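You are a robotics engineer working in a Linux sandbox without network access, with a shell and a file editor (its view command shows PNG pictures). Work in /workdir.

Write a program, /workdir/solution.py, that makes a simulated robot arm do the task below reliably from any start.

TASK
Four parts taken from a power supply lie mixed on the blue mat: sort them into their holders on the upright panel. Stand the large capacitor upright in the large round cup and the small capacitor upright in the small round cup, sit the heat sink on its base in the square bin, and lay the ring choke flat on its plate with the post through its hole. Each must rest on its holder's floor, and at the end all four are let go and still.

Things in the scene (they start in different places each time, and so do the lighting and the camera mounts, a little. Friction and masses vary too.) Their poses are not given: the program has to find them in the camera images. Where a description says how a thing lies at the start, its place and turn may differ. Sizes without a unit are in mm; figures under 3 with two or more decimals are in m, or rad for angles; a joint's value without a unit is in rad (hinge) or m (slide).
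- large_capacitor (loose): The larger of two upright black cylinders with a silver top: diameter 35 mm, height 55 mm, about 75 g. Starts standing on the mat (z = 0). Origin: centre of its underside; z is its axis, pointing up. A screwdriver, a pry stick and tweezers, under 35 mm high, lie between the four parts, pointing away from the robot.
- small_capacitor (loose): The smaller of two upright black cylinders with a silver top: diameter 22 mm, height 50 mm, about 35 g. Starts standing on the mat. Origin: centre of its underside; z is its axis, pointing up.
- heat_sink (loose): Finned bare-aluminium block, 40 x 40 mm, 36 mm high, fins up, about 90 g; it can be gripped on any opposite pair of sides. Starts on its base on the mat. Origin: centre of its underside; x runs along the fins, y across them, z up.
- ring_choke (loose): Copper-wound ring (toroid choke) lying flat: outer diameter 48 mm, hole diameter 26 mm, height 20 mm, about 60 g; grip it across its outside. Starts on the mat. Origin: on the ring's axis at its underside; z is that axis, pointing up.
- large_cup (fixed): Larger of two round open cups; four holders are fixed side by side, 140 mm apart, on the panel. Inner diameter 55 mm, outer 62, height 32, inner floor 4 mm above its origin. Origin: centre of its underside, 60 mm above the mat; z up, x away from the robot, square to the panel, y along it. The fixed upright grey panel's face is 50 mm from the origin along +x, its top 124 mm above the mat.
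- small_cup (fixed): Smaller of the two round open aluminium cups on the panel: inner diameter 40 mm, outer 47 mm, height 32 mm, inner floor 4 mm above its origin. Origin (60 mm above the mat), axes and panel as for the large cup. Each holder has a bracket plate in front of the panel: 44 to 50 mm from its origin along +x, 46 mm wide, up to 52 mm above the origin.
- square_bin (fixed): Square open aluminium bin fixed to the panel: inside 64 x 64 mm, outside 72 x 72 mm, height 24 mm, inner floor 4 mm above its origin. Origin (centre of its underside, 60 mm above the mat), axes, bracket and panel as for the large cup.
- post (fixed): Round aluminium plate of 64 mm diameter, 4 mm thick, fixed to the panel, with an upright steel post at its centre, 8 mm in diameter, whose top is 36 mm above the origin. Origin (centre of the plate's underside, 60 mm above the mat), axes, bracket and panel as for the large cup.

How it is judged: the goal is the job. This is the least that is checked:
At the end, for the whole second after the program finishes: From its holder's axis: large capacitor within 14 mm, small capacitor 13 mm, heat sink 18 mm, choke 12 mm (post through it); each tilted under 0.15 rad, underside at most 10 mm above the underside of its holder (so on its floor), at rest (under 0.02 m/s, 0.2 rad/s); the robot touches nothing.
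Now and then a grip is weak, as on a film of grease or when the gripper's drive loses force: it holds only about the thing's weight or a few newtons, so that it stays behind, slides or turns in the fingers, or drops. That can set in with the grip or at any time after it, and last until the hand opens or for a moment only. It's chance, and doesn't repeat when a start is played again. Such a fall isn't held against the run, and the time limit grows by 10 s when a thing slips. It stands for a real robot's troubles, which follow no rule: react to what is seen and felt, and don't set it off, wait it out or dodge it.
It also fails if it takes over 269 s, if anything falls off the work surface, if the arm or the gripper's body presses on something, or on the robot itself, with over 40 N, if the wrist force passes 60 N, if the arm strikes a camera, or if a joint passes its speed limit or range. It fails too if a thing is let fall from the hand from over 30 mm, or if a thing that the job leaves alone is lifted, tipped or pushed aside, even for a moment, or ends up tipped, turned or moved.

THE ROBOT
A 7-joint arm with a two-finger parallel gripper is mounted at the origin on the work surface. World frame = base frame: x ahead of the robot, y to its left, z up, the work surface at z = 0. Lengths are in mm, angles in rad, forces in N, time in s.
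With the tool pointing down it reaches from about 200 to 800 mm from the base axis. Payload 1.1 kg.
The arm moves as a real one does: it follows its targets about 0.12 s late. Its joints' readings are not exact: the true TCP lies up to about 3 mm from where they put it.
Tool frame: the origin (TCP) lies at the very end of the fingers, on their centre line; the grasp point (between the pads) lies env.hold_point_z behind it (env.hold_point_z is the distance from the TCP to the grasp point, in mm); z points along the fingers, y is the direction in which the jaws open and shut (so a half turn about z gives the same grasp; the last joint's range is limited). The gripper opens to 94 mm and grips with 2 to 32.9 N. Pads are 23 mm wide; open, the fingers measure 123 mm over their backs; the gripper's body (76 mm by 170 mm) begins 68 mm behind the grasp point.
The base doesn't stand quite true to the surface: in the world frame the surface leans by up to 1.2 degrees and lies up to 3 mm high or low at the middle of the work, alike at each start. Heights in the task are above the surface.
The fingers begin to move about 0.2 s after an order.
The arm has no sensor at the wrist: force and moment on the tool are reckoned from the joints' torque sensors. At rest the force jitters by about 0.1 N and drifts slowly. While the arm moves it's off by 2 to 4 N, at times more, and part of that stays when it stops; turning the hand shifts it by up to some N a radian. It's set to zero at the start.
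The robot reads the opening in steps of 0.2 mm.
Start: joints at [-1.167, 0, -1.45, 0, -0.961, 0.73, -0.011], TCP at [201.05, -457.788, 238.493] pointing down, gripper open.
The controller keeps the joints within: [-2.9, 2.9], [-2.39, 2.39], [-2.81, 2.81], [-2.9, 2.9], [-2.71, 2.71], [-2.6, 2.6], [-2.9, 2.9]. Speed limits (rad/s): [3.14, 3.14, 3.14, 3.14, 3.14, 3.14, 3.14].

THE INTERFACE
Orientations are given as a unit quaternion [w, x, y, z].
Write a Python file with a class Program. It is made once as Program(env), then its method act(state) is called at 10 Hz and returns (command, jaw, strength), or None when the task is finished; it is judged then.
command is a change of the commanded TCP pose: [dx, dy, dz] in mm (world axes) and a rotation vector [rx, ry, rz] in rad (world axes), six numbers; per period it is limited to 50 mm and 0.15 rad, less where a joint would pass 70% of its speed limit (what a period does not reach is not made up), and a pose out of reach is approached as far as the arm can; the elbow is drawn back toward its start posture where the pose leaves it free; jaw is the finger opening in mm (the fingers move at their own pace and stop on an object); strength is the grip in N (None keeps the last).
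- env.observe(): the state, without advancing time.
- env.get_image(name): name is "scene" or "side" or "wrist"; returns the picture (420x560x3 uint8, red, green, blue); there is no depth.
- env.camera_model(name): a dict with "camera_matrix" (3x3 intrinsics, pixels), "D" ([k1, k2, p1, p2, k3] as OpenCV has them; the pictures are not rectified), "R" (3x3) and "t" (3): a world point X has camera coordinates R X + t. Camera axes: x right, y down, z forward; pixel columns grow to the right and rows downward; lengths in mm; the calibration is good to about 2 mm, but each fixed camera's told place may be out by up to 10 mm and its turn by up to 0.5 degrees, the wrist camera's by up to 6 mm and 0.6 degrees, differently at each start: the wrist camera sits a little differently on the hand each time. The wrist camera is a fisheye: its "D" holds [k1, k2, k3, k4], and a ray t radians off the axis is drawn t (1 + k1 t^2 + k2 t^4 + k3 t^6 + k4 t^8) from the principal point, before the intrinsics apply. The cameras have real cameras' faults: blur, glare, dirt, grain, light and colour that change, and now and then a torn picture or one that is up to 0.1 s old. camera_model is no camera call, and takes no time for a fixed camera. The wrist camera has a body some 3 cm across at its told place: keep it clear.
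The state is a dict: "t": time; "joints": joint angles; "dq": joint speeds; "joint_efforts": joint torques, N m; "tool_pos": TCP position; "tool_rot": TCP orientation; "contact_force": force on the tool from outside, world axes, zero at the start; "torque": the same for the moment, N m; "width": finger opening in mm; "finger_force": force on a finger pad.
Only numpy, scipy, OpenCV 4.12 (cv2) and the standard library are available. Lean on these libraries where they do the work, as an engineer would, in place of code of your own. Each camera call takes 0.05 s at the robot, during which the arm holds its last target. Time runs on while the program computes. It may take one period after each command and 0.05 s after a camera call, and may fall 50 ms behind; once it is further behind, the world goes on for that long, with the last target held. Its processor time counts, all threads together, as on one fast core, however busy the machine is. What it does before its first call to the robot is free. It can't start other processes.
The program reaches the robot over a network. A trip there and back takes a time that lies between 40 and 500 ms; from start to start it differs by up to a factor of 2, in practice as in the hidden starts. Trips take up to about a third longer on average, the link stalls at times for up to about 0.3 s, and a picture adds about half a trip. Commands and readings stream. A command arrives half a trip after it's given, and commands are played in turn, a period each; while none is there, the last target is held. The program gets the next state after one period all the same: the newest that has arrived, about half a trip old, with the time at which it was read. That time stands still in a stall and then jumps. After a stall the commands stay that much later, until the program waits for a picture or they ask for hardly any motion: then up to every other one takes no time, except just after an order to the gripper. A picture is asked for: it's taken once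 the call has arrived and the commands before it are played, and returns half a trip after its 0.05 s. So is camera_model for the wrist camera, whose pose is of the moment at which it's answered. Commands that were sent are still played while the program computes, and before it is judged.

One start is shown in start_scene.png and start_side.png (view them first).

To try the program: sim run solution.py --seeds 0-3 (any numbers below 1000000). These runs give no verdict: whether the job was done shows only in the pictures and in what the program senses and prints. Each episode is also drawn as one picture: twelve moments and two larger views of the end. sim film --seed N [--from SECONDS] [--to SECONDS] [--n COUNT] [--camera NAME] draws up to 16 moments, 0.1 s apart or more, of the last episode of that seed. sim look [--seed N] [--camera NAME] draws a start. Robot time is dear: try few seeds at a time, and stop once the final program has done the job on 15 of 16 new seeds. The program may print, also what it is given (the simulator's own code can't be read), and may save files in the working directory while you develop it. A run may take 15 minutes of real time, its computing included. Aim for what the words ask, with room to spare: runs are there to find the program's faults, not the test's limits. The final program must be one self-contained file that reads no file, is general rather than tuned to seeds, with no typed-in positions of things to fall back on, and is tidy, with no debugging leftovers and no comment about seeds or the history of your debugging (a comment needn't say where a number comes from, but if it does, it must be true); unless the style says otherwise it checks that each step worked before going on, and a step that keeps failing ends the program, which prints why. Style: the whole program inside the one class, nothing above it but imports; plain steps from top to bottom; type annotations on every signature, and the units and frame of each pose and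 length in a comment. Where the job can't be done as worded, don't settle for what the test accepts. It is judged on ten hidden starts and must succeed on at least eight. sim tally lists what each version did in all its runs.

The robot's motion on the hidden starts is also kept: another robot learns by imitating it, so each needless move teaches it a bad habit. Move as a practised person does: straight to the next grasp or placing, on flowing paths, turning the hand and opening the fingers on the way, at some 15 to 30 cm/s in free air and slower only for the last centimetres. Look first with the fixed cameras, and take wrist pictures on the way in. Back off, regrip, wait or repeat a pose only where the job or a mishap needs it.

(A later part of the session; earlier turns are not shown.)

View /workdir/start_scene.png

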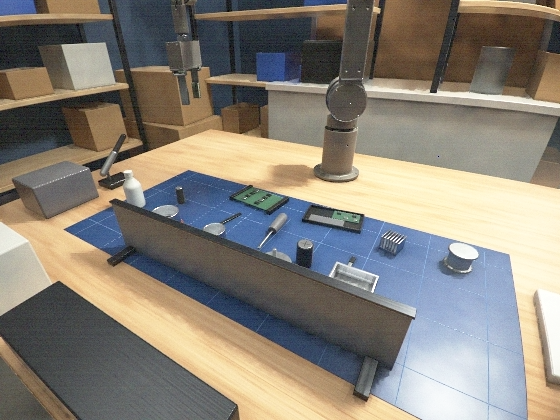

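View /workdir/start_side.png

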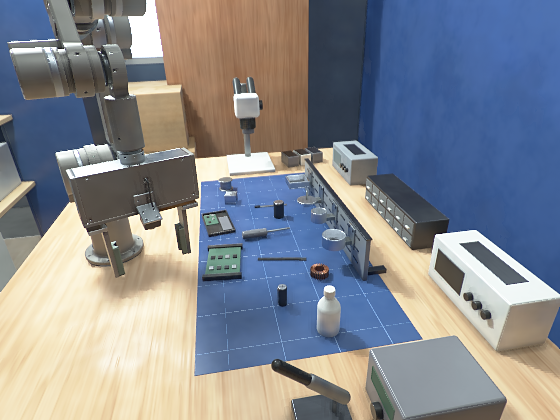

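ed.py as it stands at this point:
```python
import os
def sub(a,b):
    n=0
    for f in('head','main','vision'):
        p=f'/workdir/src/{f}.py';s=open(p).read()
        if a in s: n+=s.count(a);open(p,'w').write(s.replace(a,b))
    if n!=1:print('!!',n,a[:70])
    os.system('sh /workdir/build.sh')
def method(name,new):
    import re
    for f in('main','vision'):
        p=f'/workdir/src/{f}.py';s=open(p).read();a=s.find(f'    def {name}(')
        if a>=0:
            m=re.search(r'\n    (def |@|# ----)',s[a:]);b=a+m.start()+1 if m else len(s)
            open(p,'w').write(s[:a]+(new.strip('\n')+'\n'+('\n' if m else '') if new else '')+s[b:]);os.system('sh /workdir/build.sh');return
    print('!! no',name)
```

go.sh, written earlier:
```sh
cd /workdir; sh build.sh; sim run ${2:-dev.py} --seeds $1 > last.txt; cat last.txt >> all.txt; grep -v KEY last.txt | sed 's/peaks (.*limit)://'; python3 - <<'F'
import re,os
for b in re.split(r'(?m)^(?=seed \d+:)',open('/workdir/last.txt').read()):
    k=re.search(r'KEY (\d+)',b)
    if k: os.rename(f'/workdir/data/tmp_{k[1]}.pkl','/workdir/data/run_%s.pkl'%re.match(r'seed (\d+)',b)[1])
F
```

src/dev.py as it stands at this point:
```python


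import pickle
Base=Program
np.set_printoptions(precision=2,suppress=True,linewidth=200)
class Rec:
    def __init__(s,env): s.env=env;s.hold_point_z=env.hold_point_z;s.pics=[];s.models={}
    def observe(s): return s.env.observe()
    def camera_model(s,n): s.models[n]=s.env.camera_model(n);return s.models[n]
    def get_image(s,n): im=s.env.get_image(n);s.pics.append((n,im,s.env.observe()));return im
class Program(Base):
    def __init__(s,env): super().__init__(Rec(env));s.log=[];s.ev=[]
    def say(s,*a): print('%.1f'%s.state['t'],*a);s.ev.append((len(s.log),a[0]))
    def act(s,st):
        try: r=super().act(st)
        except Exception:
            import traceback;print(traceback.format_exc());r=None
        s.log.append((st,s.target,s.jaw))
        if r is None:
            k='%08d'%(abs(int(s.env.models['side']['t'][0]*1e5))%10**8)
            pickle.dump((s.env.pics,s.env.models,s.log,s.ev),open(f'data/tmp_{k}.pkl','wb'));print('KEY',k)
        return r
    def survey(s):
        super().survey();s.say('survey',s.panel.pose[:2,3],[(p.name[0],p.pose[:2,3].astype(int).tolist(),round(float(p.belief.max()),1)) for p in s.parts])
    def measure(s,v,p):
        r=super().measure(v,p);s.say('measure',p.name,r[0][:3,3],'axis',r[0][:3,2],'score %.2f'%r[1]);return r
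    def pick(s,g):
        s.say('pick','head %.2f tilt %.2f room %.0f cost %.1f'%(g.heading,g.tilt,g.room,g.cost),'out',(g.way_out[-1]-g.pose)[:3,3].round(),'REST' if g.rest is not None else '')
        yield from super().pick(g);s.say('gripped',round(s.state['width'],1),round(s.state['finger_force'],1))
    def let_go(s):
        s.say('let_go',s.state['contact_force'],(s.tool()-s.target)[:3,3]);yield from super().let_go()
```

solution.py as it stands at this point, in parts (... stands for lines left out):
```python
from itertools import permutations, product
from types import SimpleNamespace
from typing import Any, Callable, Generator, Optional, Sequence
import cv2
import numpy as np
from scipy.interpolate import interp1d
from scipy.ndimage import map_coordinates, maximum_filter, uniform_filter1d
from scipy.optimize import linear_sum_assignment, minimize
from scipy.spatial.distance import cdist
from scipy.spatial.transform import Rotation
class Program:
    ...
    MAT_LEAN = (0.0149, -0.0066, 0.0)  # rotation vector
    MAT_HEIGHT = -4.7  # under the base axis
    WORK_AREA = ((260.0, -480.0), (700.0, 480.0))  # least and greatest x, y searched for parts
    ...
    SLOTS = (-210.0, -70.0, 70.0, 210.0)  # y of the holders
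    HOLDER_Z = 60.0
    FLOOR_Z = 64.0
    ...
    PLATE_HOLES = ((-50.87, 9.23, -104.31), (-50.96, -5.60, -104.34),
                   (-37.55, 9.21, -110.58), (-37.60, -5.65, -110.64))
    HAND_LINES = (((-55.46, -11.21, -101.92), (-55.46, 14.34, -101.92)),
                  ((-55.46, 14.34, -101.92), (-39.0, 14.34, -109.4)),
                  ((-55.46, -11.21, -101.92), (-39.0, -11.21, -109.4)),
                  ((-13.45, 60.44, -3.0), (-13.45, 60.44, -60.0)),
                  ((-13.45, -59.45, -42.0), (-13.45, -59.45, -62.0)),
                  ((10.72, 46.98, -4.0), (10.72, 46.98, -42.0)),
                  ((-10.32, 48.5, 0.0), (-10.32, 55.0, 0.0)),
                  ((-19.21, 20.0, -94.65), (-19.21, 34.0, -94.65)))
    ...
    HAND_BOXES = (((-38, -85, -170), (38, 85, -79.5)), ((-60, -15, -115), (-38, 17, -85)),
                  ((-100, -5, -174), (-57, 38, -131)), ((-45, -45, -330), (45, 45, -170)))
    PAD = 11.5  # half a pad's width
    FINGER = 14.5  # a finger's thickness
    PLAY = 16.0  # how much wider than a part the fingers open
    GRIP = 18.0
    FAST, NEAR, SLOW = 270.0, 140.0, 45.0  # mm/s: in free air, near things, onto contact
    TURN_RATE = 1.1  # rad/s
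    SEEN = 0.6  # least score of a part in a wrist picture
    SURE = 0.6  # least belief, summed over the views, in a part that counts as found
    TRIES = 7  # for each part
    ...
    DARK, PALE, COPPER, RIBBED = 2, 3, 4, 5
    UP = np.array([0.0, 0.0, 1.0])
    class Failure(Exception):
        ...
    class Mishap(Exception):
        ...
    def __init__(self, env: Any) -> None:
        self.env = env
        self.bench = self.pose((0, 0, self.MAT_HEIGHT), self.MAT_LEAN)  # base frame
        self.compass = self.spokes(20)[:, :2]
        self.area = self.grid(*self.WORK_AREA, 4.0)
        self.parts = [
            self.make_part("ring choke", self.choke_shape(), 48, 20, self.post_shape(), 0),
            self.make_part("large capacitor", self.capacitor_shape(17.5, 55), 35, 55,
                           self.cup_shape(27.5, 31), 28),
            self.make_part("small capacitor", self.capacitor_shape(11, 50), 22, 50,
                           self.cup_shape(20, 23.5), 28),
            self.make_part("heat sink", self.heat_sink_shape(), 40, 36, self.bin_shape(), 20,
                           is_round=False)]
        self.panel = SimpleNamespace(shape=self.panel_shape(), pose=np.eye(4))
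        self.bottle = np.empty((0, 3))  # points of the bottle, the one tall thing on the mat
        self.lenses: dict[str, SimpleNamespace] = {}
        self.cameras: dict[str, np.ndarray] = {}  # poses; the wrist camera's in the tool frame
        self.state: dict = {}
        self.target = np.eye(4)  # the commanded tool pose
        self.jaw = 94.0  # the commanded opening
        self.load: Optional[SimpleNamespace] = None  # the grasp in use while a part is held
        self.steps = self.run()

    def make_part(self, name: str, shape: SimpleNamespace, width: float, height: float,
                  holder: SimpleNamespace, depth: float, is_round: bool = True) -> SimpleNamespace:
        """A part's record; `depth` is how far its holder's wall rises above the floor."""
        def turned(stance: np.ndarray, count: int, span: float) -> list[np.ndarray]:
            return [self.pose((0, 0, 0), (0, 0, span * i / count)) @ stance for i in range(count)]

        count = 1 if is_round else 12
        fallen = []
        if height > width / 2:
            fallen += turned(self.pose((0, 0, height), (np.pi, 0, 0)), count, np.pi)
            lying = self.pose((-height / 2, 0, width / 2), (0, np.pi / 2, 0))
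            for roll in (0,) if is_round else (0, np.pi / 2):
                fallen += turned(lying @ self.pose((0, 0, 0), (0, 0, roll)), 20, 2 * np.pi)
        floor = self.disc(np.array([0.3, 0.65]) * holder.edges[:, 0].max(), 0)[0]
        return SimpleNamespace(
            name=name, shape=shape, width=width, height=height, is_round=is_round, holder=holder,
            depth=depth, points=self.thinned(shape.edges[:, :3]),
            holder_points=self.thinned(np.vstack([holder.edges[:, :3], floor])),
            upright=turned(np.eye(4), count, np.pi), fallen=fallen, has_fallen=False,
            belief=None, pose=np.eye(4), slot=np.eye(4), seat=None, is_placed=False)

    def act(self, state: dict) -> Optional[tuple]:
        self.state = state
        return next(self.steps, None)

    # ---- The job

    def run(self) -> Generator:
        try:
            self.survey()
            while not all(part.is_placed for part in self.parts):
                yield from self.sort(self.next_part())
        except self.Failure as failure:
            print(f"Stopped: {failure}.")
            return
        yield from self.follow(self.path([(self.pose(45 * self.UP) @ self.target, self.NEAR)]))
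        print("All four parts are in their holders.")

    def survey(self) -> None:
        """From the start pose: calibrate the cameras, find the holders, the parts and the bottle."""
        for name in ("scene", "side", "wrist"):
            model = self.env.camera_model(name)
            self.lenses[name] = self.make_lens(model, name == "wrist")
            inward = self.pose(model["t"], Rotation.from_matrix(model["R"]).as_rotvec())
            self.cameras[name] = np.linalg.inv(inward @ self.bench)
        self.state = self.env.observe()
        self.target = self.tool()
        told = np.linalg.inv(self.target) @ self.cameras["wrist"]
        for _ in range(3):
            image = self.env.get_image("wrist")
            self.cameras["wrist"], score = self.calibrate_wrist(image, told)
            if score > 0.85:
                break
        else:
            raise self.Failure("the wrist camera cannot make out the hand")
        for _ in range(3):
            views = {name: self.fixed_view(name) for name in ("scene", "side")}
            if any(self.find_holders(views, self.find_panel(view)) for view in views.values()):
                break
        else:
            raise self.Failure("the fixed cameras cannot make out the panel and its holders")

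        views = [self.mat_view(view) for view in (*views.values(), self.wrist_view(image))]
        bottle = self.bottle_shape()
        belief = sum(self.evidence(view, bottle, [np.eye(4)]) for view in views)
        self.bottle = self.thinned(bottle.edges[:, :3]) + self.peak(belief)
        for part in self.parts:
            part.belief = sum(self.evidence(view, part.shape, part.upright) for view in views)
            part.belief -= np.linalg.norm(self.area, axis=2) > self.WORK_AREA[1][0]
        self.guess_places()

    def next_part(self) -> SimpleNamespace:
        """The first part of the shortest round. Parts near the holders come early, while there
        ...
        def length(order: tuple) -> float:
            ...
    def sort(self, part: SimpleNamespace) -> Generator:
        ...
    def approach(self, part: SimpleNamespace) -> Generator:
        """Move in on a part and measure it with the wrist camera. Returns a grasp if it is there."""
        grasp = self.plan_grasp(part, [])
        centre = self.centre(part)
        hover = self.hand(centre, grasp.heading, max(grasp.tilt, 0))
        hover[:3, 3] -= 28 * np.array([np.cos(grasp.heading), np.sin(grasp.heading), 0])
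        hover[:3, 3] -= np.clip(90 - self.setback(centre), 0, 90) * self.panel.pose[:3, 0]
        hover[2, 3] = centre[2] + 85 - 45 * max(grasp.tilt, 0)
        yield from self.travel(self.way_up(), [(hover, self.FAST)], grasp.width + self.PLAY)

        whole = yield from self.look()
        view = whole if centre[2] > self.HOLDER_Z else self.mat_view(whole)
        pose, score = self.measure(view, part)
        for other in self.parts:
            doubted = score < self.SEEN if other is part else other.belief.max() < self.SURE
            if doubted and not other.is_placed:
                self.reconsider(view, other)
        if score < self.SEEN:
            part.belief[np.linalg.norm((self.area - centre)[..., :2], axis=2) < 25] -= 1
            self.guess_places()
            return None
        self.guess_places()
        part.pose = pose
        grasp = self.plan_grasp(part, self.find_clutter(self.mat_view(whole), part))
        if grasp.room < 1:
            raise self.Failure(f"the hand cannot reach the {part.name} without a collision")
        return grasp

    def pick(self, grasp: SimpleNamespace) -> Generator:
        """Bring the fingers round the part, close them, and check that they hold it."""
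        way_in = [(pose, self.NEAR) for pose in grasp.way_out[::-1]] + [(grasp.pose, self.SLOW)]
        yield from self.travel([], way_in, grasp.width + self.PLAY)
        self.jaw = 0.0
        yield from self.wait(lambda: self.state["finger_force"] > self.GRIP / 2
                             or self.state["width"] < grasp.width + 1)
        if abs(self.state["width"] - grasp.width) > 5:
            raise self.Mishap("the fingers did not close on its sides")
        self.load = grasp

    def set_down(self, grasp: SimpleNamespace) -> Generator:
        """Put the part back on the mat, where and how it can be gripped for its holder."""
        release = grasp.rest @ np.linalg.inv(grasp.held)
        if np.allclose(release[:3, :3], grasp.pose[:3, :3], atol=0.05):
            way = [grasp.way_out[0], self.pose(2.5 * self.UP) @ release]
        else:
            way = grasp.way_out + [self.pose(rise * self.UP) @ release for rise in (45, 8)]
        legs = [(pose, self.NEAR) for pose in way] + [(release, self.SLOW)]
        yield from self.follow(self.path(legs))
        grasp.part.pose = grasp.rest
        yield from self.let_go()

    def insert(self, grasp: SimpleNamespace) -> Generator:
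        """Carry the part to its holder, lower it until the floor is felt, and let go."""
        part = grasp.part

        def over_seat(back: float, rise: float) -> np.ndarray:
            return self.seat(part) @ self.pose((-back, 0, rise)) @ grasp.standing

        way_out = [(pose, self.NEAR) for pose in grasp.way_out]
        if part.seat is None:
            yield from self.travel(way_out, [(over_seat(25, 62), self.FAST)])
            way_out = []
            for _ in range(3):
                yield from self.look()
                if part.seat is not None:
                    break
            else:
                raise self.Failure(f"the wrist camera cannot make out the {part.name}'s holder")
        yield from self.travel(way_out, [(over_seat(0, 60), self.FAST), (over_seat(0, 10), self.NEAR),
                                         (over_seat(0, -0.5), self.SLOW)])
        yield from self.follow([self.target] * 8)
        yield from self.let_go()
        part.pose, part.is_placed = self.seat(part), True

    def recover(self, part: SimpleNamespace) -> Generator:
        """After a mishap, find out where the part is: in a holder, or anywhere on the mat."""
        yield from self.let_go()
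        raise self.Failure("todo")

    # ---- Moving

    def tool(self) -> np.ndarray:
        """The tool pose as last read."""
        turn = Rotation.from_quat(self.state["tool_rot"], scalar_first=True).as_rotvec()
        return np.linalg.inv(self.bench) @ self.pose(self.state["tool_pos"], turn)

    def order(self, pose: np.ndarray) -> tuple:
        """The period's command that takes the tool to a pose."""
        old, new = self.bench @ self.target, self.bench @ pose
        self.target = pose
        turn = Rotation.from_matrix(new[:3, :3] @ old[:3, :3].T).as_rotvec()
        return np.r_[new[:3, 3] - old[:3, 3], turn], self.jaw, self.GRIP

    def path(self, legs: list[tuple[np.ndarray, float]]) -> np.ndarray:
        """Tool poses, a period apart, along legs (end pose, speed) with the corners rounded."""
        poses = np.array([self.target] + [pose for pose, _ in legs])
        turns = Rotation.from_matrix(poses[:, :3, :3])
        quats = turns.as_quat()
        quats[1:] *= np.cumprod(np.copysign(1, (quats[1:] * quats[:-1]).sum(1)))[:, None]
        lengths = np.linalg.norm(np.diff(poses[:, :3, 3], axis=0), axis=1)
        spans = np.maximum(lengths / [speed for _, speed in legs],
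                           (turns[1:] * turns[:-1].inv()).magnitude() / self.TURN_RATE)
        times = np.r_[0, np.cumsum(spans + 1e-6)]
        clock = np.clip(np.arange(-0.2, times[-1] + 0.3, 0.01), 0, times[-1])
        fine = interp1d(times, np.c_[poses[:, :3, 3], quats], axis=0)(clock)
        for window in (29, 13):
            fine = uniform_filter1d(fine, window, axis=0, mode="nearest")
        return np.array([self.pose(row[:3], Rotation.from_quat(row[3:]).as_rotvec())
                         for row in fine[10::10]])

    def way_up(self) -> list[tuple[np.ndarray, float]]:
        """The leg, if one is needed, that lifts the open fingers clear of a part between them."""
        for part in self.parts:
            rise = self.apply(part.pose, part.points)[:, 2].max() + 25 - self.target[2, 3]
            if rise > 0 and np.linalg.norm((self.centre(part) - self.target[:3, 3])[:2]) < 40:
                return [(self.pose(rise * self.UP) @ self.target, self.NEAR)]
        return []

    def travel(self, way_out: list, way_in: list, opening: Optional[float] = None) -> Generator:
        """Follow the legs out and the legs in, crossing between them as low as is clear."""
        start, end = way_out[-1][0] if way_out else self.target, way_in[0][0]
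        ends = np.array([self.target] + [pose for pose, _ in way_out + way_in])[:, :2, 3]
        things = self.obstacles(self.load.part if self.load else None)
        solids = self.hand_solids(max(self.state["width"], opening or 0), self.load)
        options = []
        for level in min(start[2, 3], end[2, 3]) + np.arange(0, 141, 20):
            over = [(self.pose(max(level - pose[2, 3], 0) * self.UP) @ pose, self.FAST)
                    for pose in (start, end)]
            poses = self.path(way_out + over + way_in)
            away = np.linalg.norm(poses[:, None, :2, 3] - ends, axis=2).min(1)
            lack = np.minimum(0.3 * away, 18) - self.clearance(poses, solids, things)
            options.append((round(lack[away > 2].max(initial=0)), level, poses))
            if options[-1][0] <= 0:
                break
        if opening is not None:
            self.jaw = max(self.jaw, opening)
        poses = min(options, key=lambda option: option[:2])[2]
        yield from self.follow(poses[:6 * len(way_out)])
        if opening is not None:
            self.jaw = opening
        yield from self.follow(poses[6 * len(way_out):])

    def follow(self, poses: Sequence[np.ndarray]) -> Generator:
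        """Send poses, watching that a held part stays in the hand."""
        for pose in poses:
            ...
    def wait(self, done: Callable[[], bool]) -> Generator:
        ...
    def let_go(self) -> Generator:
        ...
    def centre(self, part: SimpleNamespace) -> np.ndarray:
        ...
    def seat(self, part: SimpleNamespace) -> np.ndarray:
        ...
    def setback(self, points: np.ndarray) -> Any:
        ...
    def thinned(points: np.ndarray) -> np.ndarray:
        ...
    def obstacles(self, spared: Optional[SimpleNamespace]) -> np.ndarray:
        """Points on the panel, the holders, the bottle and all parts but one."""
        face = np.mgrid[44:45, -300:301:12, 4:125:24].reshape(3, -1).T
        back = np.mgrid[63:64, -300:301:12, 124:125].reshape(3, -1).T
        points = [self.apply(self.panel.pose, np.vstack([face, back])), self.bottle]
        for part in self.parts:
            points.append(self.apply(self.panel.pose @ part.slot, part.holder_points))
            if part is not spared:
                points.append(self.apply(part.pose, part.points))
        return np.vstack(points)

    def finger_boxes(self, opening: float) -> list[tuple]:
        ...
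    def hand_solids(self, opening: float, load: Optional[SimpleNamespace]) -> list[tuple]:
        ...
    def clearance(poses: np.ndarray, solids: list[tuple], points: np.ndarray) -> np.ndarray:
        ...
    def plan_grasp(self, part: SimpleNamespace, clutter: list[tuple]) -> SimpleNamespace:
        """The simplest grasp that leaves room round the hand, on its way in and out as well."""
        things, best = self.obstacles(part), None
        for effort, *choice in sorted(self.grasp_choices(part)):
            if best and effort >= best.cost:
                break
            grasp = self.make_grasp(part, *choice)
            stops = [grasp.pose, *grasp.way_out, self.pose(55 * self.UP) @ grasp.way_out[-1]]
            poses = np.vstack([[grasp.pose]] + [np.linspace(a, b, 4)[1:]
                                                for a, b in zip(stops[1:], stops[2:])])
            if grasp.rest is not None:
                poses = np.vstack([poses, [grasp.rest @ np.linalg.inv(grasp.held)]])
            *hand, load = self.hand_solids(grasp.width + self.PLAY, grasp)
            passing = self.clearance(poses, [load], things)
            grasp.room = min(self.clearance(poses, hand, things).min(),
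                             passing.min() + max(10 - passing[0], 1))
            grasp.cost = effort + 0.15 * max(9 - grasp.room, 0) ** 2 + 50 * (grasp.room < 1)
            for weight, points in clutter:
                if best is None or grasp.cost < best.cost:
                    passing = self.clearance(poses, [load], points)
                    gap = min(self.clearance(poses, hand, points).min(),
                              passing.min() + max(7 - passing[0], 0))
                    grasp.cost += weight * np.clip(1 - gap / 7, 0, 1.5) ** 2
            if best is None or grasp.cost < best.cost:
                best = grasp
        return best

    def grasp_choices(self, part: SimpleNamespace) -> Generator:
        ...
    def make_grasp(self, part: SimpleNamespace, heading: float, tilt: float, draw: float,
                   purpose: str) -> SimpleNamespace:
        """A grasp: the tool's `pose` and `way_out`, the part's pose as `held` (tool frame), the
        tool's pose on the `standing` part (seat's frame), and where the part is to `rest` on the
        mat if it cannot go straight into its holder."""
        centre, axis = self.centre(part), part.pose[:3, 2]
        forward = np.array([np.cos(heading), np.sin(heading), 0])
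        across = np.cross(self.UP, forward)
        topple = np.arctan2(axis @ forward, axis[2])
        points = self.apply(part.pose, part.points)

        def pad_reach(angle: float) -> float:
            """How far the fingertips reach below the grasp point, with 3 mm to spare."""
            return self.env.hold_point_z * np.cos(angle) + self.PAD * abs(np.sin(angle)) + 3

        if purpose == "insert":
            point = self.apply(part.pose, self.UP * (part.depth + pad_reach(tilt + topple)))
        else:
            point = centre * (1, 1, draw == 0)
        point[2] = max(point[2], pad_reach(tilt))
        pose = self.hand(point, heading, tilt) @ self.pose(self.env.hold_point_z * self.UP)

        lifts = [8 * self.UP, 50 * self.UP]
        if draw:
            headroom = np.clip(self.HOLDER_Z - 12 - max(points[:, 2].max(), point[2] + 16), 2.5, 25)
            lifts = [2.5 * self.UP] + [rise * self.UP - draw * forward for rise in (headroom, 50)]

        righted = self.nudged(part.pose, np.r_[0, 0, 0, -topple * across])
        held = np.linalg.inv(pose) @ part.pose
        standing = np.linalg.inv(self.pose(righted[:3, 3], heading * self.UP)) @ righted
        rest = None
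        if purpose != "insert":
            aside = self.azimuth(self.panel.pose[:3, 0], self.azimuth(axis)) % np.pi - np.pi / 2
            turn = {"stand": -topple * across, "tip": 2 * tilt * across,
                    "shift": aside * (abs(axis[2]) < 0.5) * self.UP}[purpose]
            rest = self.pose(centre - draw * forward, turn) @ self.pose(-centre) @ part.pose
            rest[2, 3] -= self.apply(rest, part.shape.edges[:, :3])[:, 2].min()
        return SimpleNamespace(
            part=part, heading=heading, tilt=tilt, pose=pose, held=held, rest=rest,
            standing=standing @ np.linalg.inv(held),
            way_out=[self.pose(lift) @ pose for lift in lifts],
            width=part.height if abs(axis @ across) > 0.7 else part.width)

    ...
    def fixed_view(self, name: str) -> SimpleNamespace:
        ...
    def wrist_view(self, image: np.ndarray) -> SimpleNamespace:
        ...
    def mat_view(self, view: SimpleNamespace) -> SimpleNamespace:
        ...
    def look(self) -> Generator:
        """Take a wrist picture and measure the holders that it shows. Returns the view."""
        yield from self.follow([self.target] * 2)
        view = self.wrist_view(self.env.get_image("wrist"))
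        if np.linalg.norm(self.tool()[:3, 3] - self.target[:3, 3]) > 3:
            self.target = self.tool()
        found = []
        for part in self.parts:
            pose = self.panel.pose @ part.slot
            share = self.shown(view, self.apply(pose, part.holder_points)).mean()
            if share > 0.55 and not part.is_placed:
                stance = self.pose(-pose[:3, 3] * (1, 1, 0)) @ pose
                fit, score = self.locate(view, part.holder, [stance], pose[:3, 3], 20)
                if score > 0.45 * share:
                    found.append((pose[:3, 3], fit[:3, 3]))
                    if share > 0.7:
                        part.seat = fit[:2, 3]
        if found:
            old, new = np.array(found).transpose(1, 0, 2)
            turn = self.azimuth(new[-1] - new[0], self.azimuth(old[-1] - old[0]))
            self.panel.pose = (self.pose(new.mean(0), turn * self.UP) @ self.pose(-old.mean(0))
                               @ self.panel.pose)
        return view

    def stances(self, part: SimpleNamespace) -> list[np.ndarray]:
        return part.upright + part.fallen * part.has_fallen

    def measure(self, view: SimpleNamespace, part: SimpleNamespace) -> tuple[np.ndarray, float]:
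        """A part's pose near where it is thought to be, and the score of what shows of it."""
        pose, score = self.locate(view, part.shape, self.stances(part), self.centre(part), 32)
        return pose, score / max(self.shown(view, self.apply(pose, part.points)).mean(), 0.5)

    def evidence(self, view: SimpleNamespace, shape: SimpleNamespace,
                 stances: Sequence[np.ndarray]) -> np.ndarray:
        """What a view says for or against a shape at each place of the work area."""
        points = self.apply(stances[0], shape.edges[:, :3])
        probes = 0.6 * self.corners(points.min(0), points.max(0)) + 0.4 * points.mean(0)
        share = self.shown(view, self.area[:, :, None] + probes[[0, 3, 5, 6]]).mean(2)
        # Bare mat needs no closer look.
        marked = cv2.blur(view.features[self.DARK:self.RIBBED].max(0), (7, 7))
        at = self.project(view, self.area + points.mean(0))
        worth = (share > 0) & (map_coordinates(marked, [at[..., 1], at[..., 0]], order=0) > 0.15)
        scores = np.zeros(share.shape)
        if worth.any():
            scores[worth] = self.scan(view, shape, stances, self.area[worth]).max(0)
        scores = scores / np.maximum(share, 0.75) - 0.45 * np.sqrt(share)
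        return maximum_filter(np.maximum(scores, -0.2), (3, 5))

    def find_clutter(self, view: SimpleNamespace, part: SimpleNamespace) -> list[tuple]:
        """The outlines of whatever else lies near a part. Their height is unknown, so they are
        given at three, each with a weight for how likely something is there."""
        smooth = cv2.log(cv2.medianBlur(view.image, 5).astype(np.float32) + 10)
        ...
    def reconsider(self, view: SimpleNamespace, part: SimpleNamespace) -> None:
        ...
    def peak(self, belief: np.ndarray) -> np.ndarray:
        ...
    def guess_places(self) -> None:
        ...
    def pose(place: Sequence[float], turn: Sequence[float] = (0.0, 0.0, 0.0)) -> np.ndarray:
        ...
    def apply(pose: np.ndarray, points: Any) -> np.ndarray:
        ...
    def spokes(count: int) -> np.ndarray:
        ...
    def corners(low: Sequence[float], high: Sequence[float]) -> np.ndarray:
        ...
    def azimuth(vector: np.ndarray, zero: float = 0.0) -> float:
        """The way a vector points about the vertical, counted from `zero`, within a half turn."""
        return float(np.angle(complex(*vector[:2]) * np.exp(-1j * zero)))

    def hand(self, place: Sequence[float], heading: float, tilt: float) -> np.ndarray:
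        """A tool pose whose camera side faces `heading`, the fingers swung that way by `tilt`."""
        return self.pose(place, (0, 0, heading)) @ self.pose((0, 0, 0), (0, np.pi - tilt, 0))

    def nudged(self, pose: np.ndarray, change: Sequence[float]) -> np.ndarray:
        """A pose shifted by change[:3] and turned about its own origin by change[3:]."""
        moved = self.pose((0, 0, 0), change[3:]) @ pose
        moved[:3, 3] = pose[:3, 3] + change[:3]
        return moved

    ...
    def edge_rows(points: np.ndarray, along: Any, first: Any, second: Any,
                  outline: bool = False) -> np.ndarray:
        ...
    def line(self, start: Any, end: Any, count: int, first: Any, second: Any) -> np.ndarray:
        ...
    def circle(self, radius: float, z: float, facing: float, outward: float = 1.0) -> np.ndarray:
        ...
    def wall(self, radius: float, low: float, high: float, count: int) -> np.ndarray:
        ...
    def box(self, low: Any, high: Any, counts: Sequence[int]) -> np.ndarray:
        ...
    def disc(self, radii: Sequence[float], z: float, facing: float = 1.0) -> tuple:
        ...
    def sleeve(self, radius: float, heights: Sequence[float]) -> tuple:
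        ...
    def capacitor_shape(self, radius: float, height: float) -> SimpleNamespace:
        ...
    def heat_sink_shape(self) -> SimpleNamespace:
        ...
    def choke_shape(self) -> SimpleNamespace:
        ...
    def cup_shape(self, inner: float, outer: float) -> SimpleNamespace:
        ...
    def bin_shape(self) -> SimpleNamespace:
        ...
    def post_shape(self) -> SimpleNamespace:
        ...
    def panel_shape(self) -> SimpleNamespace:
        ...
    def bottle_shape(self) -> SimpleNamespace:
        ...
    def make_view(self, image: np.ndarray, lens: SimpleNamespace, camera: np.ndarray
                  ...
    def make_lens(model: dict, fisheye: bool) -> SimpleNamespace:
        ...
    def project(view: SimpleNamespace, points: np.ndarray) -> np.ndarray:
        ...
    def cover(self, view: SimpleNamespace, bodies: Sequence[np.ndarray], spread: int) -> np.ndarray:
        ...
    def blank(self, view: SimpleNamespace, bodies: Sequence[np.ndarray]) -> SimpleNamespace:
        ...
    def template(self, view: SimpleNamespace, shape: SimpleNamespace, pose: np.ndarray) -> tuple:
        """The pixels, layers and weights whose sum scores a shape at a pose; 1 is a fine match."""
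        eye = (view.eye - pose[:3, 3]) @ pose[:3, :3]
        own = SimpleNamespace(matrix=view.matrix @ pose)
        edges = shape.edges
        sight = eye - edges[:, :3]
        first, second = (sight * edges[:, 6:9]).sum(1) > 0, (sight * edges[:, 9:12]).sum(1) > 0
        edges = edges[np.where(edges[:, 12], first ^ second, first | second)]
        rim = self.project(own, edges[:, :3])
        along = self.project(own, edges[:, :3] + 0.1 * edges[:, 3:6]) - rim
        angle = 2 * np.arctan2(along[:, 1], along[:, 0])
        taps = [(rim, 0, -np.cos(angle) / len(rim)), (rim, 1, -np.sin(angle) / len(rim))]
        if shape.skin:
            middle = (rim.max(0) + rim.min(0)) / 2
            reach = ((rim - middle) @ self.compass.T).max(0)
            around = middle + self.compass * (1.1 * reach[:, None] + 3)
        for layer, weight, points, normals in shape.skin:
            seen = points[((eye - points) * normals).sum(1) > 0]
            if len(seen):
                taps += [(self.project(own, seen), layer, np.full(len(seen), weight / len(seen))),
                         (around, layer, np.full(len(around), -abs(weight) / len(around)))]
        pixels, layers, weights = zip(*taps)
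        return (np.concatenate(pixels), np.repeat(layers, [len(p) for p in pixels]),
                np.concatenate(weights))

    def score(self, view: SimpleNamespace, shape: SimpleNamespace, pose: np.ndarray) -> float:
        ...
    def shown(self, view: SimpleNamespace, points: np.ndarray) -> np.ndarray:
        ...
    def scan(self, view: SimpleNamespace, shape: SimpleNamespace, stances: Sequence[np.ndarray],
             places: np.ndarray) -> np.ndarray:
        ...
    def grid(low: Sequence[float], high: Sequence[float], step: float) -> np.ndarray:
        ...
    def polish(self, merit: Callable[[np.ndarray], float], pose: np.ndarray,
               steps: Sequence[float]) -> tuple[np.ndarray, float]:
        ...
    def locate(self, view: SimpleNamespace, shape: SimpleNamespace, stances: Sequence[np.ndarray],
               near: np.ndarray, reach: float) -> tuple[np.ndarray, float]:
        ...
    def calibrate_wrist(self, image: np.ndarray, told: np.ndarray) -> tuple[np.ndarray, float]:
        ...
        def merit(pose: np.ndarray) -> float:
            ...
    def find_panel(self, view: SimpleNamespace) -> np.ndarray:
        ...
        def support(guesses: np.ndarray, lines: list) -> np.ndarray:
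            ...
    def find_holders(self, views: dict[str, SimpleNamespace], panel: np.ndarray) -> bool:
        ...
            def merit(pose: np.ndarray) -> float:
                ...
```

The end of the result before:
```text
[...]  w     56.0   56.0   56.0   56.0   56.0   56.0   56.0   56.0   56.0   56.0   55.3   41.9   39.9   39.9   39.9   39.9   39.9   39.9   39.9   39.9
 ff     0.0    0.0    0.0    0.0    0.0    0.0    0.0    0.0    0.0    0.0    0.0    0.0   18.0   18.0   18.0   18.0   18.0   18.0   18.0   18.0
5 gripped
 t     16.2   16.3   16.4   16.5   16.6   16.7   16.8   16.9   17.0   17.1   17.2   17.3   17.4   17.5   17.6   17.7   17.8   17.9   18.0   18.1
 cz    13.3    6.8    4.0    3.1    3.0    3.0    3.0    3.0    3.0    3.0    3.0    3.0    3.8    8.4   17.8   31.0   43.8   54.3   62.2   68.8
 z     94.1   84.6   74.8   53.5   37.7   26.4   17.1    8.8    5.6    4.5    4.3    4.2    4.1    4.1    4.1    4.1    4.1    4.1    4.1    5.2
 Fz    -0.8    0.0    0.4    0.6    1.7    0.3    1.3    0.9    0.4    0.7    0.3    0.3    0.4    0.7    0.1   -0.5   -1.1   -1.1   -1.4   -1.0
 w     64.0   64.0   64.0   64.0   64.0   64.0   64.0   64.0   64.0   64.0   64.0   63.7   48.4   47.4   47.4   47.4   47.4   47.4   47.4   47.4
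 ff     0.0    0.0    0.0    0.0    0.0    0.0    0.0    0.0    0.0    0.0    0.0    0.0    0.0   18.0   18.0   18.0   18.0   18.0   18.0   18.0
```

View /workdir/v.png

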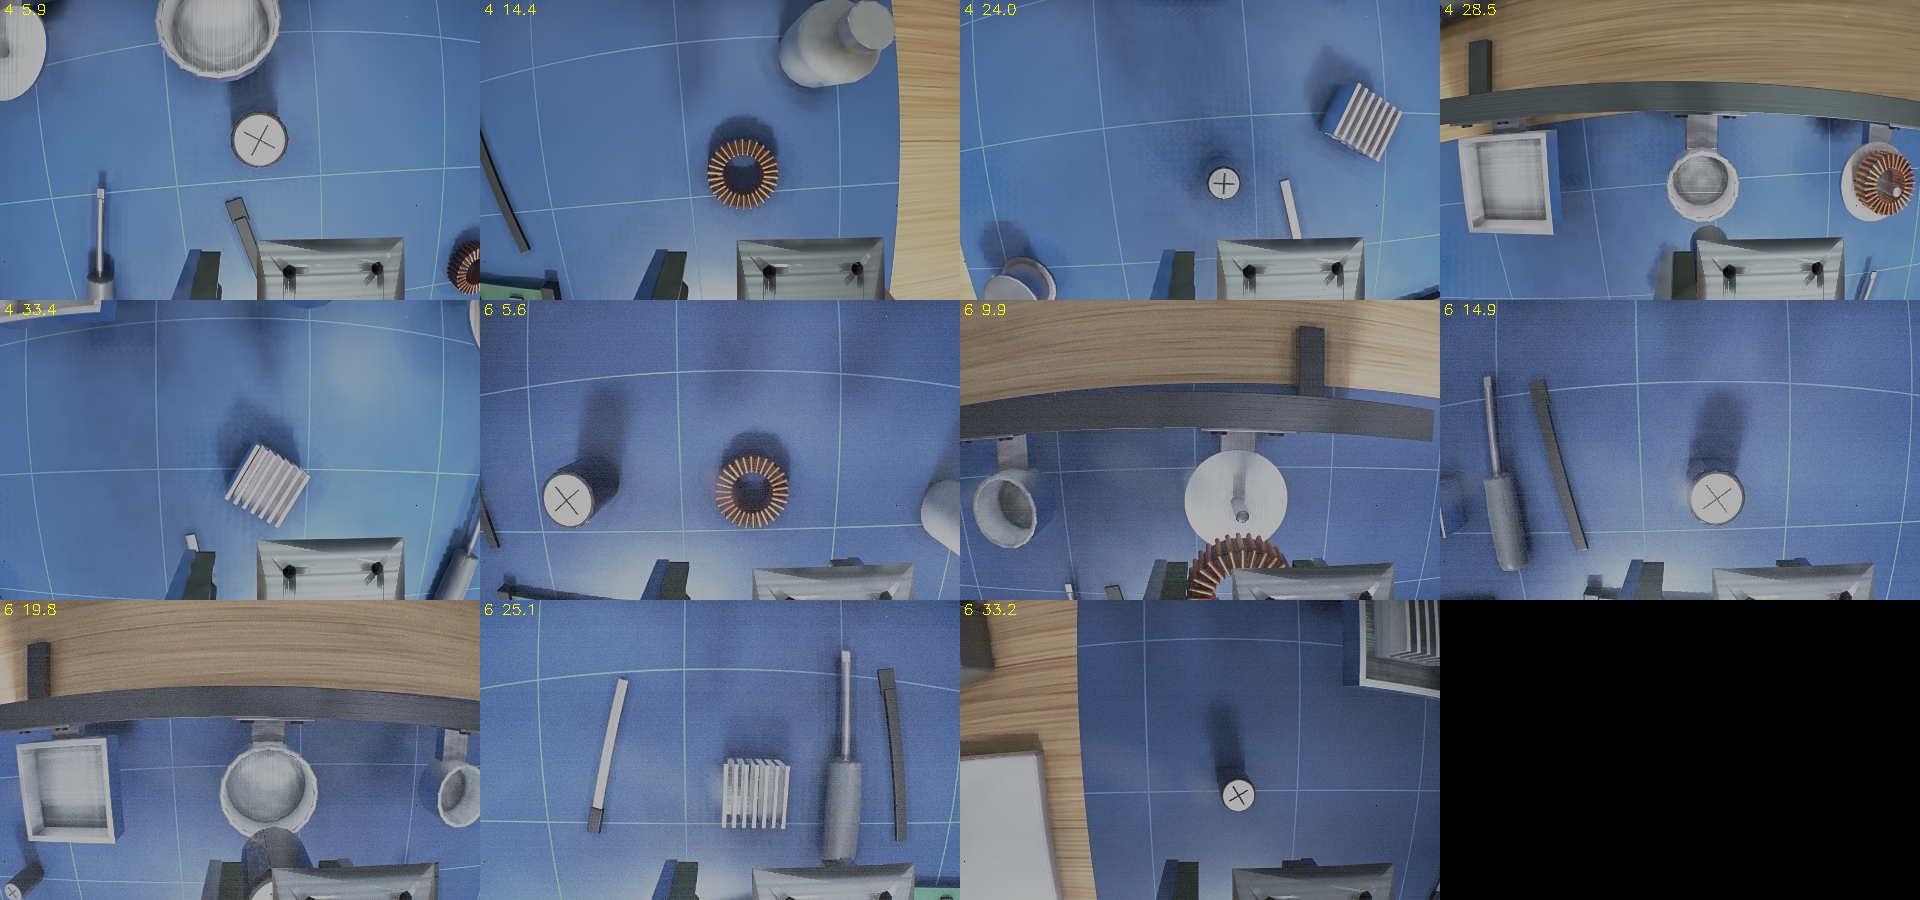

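```bash
cd /workdir; python3 - <<'E'
from ed import *
sub('''        for layer, weight, points, normals in shape.skin:
            seen = points[((eye - points) * normals).sum(1) > 0]
            if len(seen):
                taps += [(self.project(own, seen), layer, np.full(len(seen), weight / len(seen))),
''','''            patches = [(layer, weight, points[normals @ eye > 0.25 * np.linalg.norm(eye)])
                       for layer, weight, points, normals in shape.skin]
            patches = [patch for patch in patches if len(patch[2])]
            # Patches that are turned away pass some of their weight to those in view.
            gain = np.sqrt(sum(abs(patch[1]) for patch in shape.skin)
                           / max(sum(abs(patch[1]) for patch in patches), 0.1))
            for layer, weight, seen in patches:
                weight *= gain
                taps += [(self.project(own, seen), layer, np.full(len(seen), weight / len(seen))),
''')
sub("self.bottle = np.empty((0, 3))  # points of the bottle, the one tall thing on the mat",
"""shape = self.bottle_shape()  # the one tall thing that stands about on the mat
        self.bottle = SimpleNamespace(shape=shape, points=self.thinned(shape.edges[:, :3]),
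                                      pose=np.eye(4))""")
sub("""        bottle = self.bottle_shape()
        belief = sum(self.evidence(view, bottle, [np.eye(4)]) for view in views)
        self.bottle = self.thinned(bottle.edges[:, :3]) + self.peak(belief)
""","""        self.target = self.tool()
        belief = sum(self.evidence(view, self.bottle.shape, [np.eye(4)]) for view in views)
        self.bottle.pose = self.pose(self.peak(belief))
""")
sub("""        self.target = self.tool()
        told = np.linalg.inv(self.target) @""","""        told = np.linalg.inv(self.tool()) @""")
sub("np.vstack([face, back])), self.bottle]","np.vstack([face, back])),\n                  self.apply(self.bottle.pose, self.bottle.points)]")
sub("""                               @ self.panel.pose)
""","""                               @ self.panel.pose)
        bottle = self.bottle
        if self.shown(view, self.apply(bottle.pose, bottle.points)).mean() > 0.6:
            fit, score = self.locate(view, bottle.shape, [np.eye(4)], bottle.pose[:3, 3], 14)
            if score > self.SEEN:
                bottle.pose = fit
""")
sub("measure the holders that it shows. Returns","measure the holders and the bottle in it. Returns")
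sub("""        self.steps = self.run()
""","""        self.felt: list[tuple[float, float]] = []  # each period's tool height and upward force
        self.steps = self.run()
""")
sub("""        self.state = state
""","""        self.state = state
        self.felt.append((self.tool()[2, 3], state["contact_force"][2]))
""")
sub("self.path([(self.pose(45 * self.UP) @ self.target, self.NEAR)])","self.path(self.way_up())")
sub("""        return []

    def travel""","""        return [(self.target, self.NEAR)]

    def travel""")
sub("The leg, if one is needed, that lifts the open fingers clear of a part between them.","The leg that lifts the open fingers clear of any part between them.")
sub("""        if opening is not None:
            self.jaw = max(self.jaw, opening)
        poses = min(options, key=lambda option: option[:2])[2]
        yield from self.follow(poses[:6 * len(way_out)])
        if opening is not None:
            self.jaw = opening
        yield from self.follow(poses[6 * len(way_out):])
""","""        poses = min(options, key=lambda option: option[:2])[2]
        out = np.argmax(poses[:, 2, 3] > start[2, 3] - 15)
        yield from self.follow(poses[:out])
        self.jaw = opening or self.jaw
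        yield from self.follow(poses[out:])
""")
sub('''crossing between them as low as is clear."""''','''crossing between them as low as is clear.

        The fingers go to `opening`, if one is given, once the hand is on its way.
        """''')
sub('''or self.state["width"] < grasp.width + 1)''','''or self.state["width"] < grasp.width + 0.2)''')
method('make_part','''
    def make_part(self, name: str, shape: SimpleNamespace, width: float, height: float,
                  holder: SimpleNamespace, depth: float, is_round: bool = True) -> SimpleNamespace:
        """A part's record; `depth` is how far its holder's wall rises above the floor.

        `upright`, `toppled` and `leaning` list its stances: poses with its middle over the origin.
        `belief` maps the evidence for it over the work area, `slot` is its holder's pose in the
        panel frame, and `seat` the holder's x and y once the wrist camera has seen it.
        """
        def stances(tilt: float, count: int, span: float = 2 * np.pi) -> list[np.ndarray]:
            rise = (height * abs(np.cos(tilt)) + width * np.sin(tilt)) / 2
            rolls = (0, np.pi / 2) if 0 < tilt < np.pi and not is_round else (0,)
            return [self.pose(rise * self.UP, span * i / count * self.UP)
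                    @ self.pose((0, 0, 0), (0, tilt, 0))
                    @ self.pose(-height / 2 * self.UP, roll * self.UP)
                    for i, roll in product(range(count), rolls)]

        turns = 1 if is_round else 12
        toppled = stances(np.pi / 2, 20) + stances(np.pi, turns, np.pi)
        floor = self.disc(np.array([0.3, 0.65]) * holder.edges[:, 0].max(), 0)[0]
        return SimpleNamespace(
            name=name, shape=shape, width=width, height=height, is_round=is_round, holder=holder,
            depth=depth, points=self.thinned(shape.edges[:, :3]),
            holder_points=self.thinned(np.vstack([holder.edges[:, :3], floor])),
            upright=stances(0, turns, np.pi), toppled=toppled if height > width / 2 else [],
            leaning=stances(0.5, 12), has_fallen=False, belief=None, pose=np.eye(4),
            slot=np.eye(4), seat=None, is_placed=False)
''')
method('set_down','''
    def set_down(self, grasp: SimpleNamespace) -> Generator:
        """Put the part back on the mat, where and how it can be gripped for its holder."""
        release = grasp.rest @ np.linalg.inv(grasp.held)
        if np.allclose(self.raised(release, 50), grasp.way_out[-1], atol=0.05):
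            yield from self.follow(self.path([(grasp.way_out[0], self.SLOW),
                                              (self.raised(release, 2.5), self.NEAR),
                                              (release, self.SLOW)]))
        else:
            yield from self.lower([(pose, self.NEAR) for pose in grasp.way_out], release)
        grasp.part.pose = grasp.rest
        self.pin(grasp.part)
        yield from self.let_go()
''')
method('insert','''
    def insert(self, grasp: SimpleNamespace) -> Generator:
        """Carry the part to its holder, lower it until the floor is felt, and let go."""
        part = grasp.part
        way_out = [(pose, self.NEAR) for pose in grasp.way_out]
        if part.seat is None:
            hover = self.seat(part) @ self.pose((-25, 0, 62)) @ grasp.standing
            yield from self.travel(way_out, [(hover, self.FAST)])
            way_out = []
            for _ in range(3):
                yield from self.look()
                if part.seat is not None:
                    break
            else:
                raise self.Failure(f"the wrist camera cannot make out the {part.name}'s holder")
        early = yield from self.lower(way_out, self.seat(part) @ grasp.standing)
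        if early is not None and early > part.height - part.depth - 2:
            # No slide in the fingers explains this: the part stands on the rim or the post.
            part.seat = None
            yield from self.lower([(self.raised(self.target, 35), self.NEAR)], grasp.put_back)
            raise self.Mishap("it caught on its holder")
        if early is None or early > 3:
            raise self.Mishap("the holder's floor was not felt where it should be")
        yield from self.let_go()
        part.pose, part.is_placed = self.seat(part), True

    def lower(self, way_out: list, release: np.ndarray) -> Generator:
        """Carry the load to a tool pose and press it down lightly.

        Returns how far above that pose it first touched, or None if nothing was felt.
        """
        def touch() -> Optional[float]:
            rise, force = (np.array(self.felt) - (release[2, 3], 0)).T
            start = np.flatnonzero(rise > min(48, rise.max() - 1))[-1]
            hits = np.flatnonzero(force[start:] > np.median(force[start - 4:start + 1]) + 3)
            firm = [i for i in hits if force[start + i:].min() > force[start + i] / 2 + force[start] / 2]
            return rise[start + firm[0]] if firm else None

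        def stopped() -> bool:
            return all(height < release[2, 3] - 1 for height, _ in self.felt[-5:])

        way_in = [(self.raised(release, rise), speed)
                  for rise, speed in ((60, self.FAST), (9, self.NEAR), (-3, self.SLOW))]
        yield from self.travel(way_out, way_in)
        yield from self.wait(lambda: touch() is not None or stopped())
        early = touch()
        yield self.order(self.raised(release, max(self.tool()[2, 3] - release[2, 3], 0)))
        return early
''')
method('recover','''
    def recover(self, part: SimpleNamespace) -> Generator:
        """After a mishap, find out where the part is: in a holder, or anywhere on the mat."""
        spot = self.tool()[:3, 3]
        if self.state["width"] < part.width - 6:
            self.load = None
        else:
            yield from self.let_go()
        part.pose = self.pose((spot - self.centre(part)) * (1, 1, 0)) @ part.pose
        part.has_fallen = True
        clear = self.raised(self.target, np.clip(150 - self.target[2, 3], 0, 50))
        ahead = self.panel.pose[:3, 0]
        lookout = self.hand((*(spot - 35 * ahead)[:2], 160), self.azimuth(ahead), 0)
        yield from self.travel([(clear, self.NEAR)], [(lookout, self.FAST)], part.width + self.PLAY)
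        view = yield from self.look()

        fits = [(np.eye(4), 0.0)]
        for other in self.parts:
            floor = self.seat(other)[:3, 3]
            if not other.is_placed and self.shown(view, floor[None])[0]:
                fits.append(self.measure_aloft(view, part, floor))
        pose, score = max(fits, key=lambda fit: fit[1])
        if score > self.SEEN:
            part.pose = pose
            self.pin(part)
            offset = pose[:3, 3] - self.seat(part)[:3, 3]
            part.is_placed = bool(pose[2, 2] > np.cos(0.12)
                                  and np.linalg.norm(offset) < (12 if part.is_round else 18))
        else:
            views = [self.mat_view(v) for v in (view, *map(self.fixed_view, ("scene", "side")))]
            part.belief = sum(self.evidence(v, part.shape, self.stances(part)) for v in views)
            self.guess_places()
''')
method('stances','''
    def stances(self, part: SimpleNamespace) -> list[np.ndarray]:
        """The ways in which a part may now rest on something level."""
        return part.upright + (part.toppled if part.has_fallen else [])
''')
method('measure','''
    def measure(self, view: SimpleNamespace, part: SimpleNamespace) -> tuple[np.ndarray, float]:
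        """A part's pose near where it is thought to be, and the score of what shows of it."""
        if self.centre(part)[2] > self.HOLDER_Z:
            return self.measure_aloft(view, part, self.centre(part))
        view = self.mat_view(view)
        pose, score = self.locate(view, part.shape, self.stances(part), self.centre(part), 32)
        return pose, score / max(self.shown(view, self.apply(pose, part.points)).mean(), 0.5)

    def measure_aloft(self, view: SimpleNamespace, part: SimpleNamespace, near: np.ndarray
                      ) -> tuple[np.ndarray, float]:
        """The pose of a part in a holder, where it may also lean, and its score."""
        floor = self.pose(self.FLOOR_Z * self.UP)
        fits = [self.locate(view, part.shape, [floor @ stance for stance in stances], near, 18)
                for stances in (part.upright, part.leaning + part.toppled)]
        if fits[0][1] > fits[1][1] - 0.1:
            return fits[0]
        return self.polish(lambda pose: self.score(view, part.shape, pose), fits[1][0],
                           (1, 1, 3, 0.08, 0.08, 0.08))
''')
sub('''        whole = yield from self.look()
        view = whole if centre[2] > self.HOLDER_Z else self.mat_view(whole)
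        pose, score = self.measure(view, part)
''','''        view = yield from self.look()
        pose, score = self.measure(view, part)
        view = self.mat_view(view)
''')
sub('''        self.guess_places()
        part.pose = pose
        grasp = self.plan_grasp(part, self.find_clutter(self.mat_view(whole), part))
''','''        part.pose = pose
        self.pin(part)
        self.guess_places()
        grasp = self.plan_grasp(part, self.find_clutter(view, part))
''')
method('guess_places','''
    def pin(self, part: SimpleNamespace) -> None:
        """Make a part's measured place the only one that is believed in."""
        gap = np.linalg.norm((self.area - self.centre(part))[..., :2], axis=2)
        part.belief = np.maximum(np.minimum(part.belief, self.SURE / 2), 5 - gap / 3)

    def guess_places(self) -> None:
        """Put each loose part at its likeliest place. The more distinct parts choose first, and
        one that has fallen last."""
        taken = self.setback(self.area) < -40
        for part in sorted(self.parts, key=lambda p: p.has_fallen):
            if not part.is_placed:
                part.belief[taken] = np.minimum(part.belief[taken], -1)
                place = self.peak(part.belief)
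                shift = (place - self.centre(part)) * (1, 1, 0)
                if np.linalg.norm(shift) > 5:
                    part.pose = self.pose(place)
                if part.belief.max() > self.SURE:
                    taken |= np.linalg.norm(self.area - place, axis=2) < part.width / 2 + 10
''')
sub('''    def nudged(''','''    def raised(self, pose: np.ndarray, rise: float) -> np.ndarray:
        return self.pose(rise * self.UP) @ pose

    def nudged(''')
sub("self.pose(rise * self.UP) @ self.target","self.raised(self.target, rise)")
sub("self.pose(max(level - pose[2, 3], 0) * self.UP) @ pose","self.raised(pose, max(level - pose[2, 3], 0))")
sub("self.pose(55 * self.UP) @ grasp.way_out[-1]","self.raised(grasp.way_out[-1], 55)")
sub("""            way_out=[self.pose(lift) @ pose for lift in lifts],
""","""            way_out=[self.pose(lift) @ pose for lift in lifts],
            put_back=self.pose(lifts[-1] * (1, 1, 0)) @ pose,
""")
sub("""        else:
            point = centre * (1, 1, draw == 0)
""","""        elif centre[2] > self.HOLDER_Z:
            point = np.r_[centre[:2], points[:, 2].max()]
        else:
            point = centre * (1, 1, draw == 0)
""")
sub("        if draw:\n","        if draw and centre[2] < self.HOLDER_Z:\n")
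sub("with 3 mm to spare","with a little to spare");sub("abs(np.sin(angle)) + 3\n","abs(np.sin(angle)) + 3.5\n")
E
cat >> src/dev.py <<'E'
    def lower(s,*a):
        r=yield from super().lower(*a);s.say('lower',r if r is None else round(r,1));return r
    def measure_aloft(s,v,p,n):
        r=super().measure_aloft(v,p,n);s.say('aloft',r[0][:3,3]-n,'axis',r[0][:3,2],'score %.2f'%r[1]);return r
    def recover(s,p):
        s.say('recover',s.tool()[:3,3],s.state['width']);yield from super().recover(p);s.say('recovered',p.is_placed,p.pose[:3,3],p.belief.max())
E
sed -i "s/s.say('let_go',.*yield from/s.ev.append((len(s.log),'let_go'));yield from/" src/dev.py
sh go.sh 11,16,19
```

```text
seed 11: stopped at 0.00 s: the program stopped with an error, or used up its computing time (0.0 s)
   {'wrist_N': 0.0, 'joint_speed': 0.0}
  printed:
    Traceback (most recent call last):
      File "/workdir/dev.py", line 102
        """The ways in which a part may now rest on something level."""
        ^^^^^^^^^^^^^^^^^^^^^^^^^^^^^^^^^^^^^^^^^^^^^^^^^^^^^^^^^^^^^^^
    IndentationError: expected an indented block after function definition on line 101
seed 16: stopped at 0.00 s: the program stopped with an error, or used up its computing time (0.0 s)
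   {'wrist_N': 0.0, 'joint_speed': 0.0}
  printed:
    Traceback (most recent call last):
      File "/workdir/dev.py", line 102
        """The ways in which a part may now rest on something level."""
        ^^^^^^^^^^^^^^^^^^^^^^^^^^^^^^^^^^^^^^^^^^^^^^^^^^^^^^^^^^^^^^^
    IndentationError: expected an indented block after function definition on line 101
seed 19: stopped at 0.00 s: the program stopped with an error, or used up its computing time (0.0 s)
   {'wrist_N': 0.0, 'joint_speed': 0.0}
  printed:
    Traceback (most recent call last):
      File "/workdir/dev.py", line 102
        """The ways in which a part may now rest on something level."""
        ^^^^^^^^^^^^^^^^^^^^^^^^^^^^^^^^^^^^^^^^^^^^^^^^^^^^^^^^^^^^^^^
    IndentationError: expected an indented block after function definition on line 101
3 run
```

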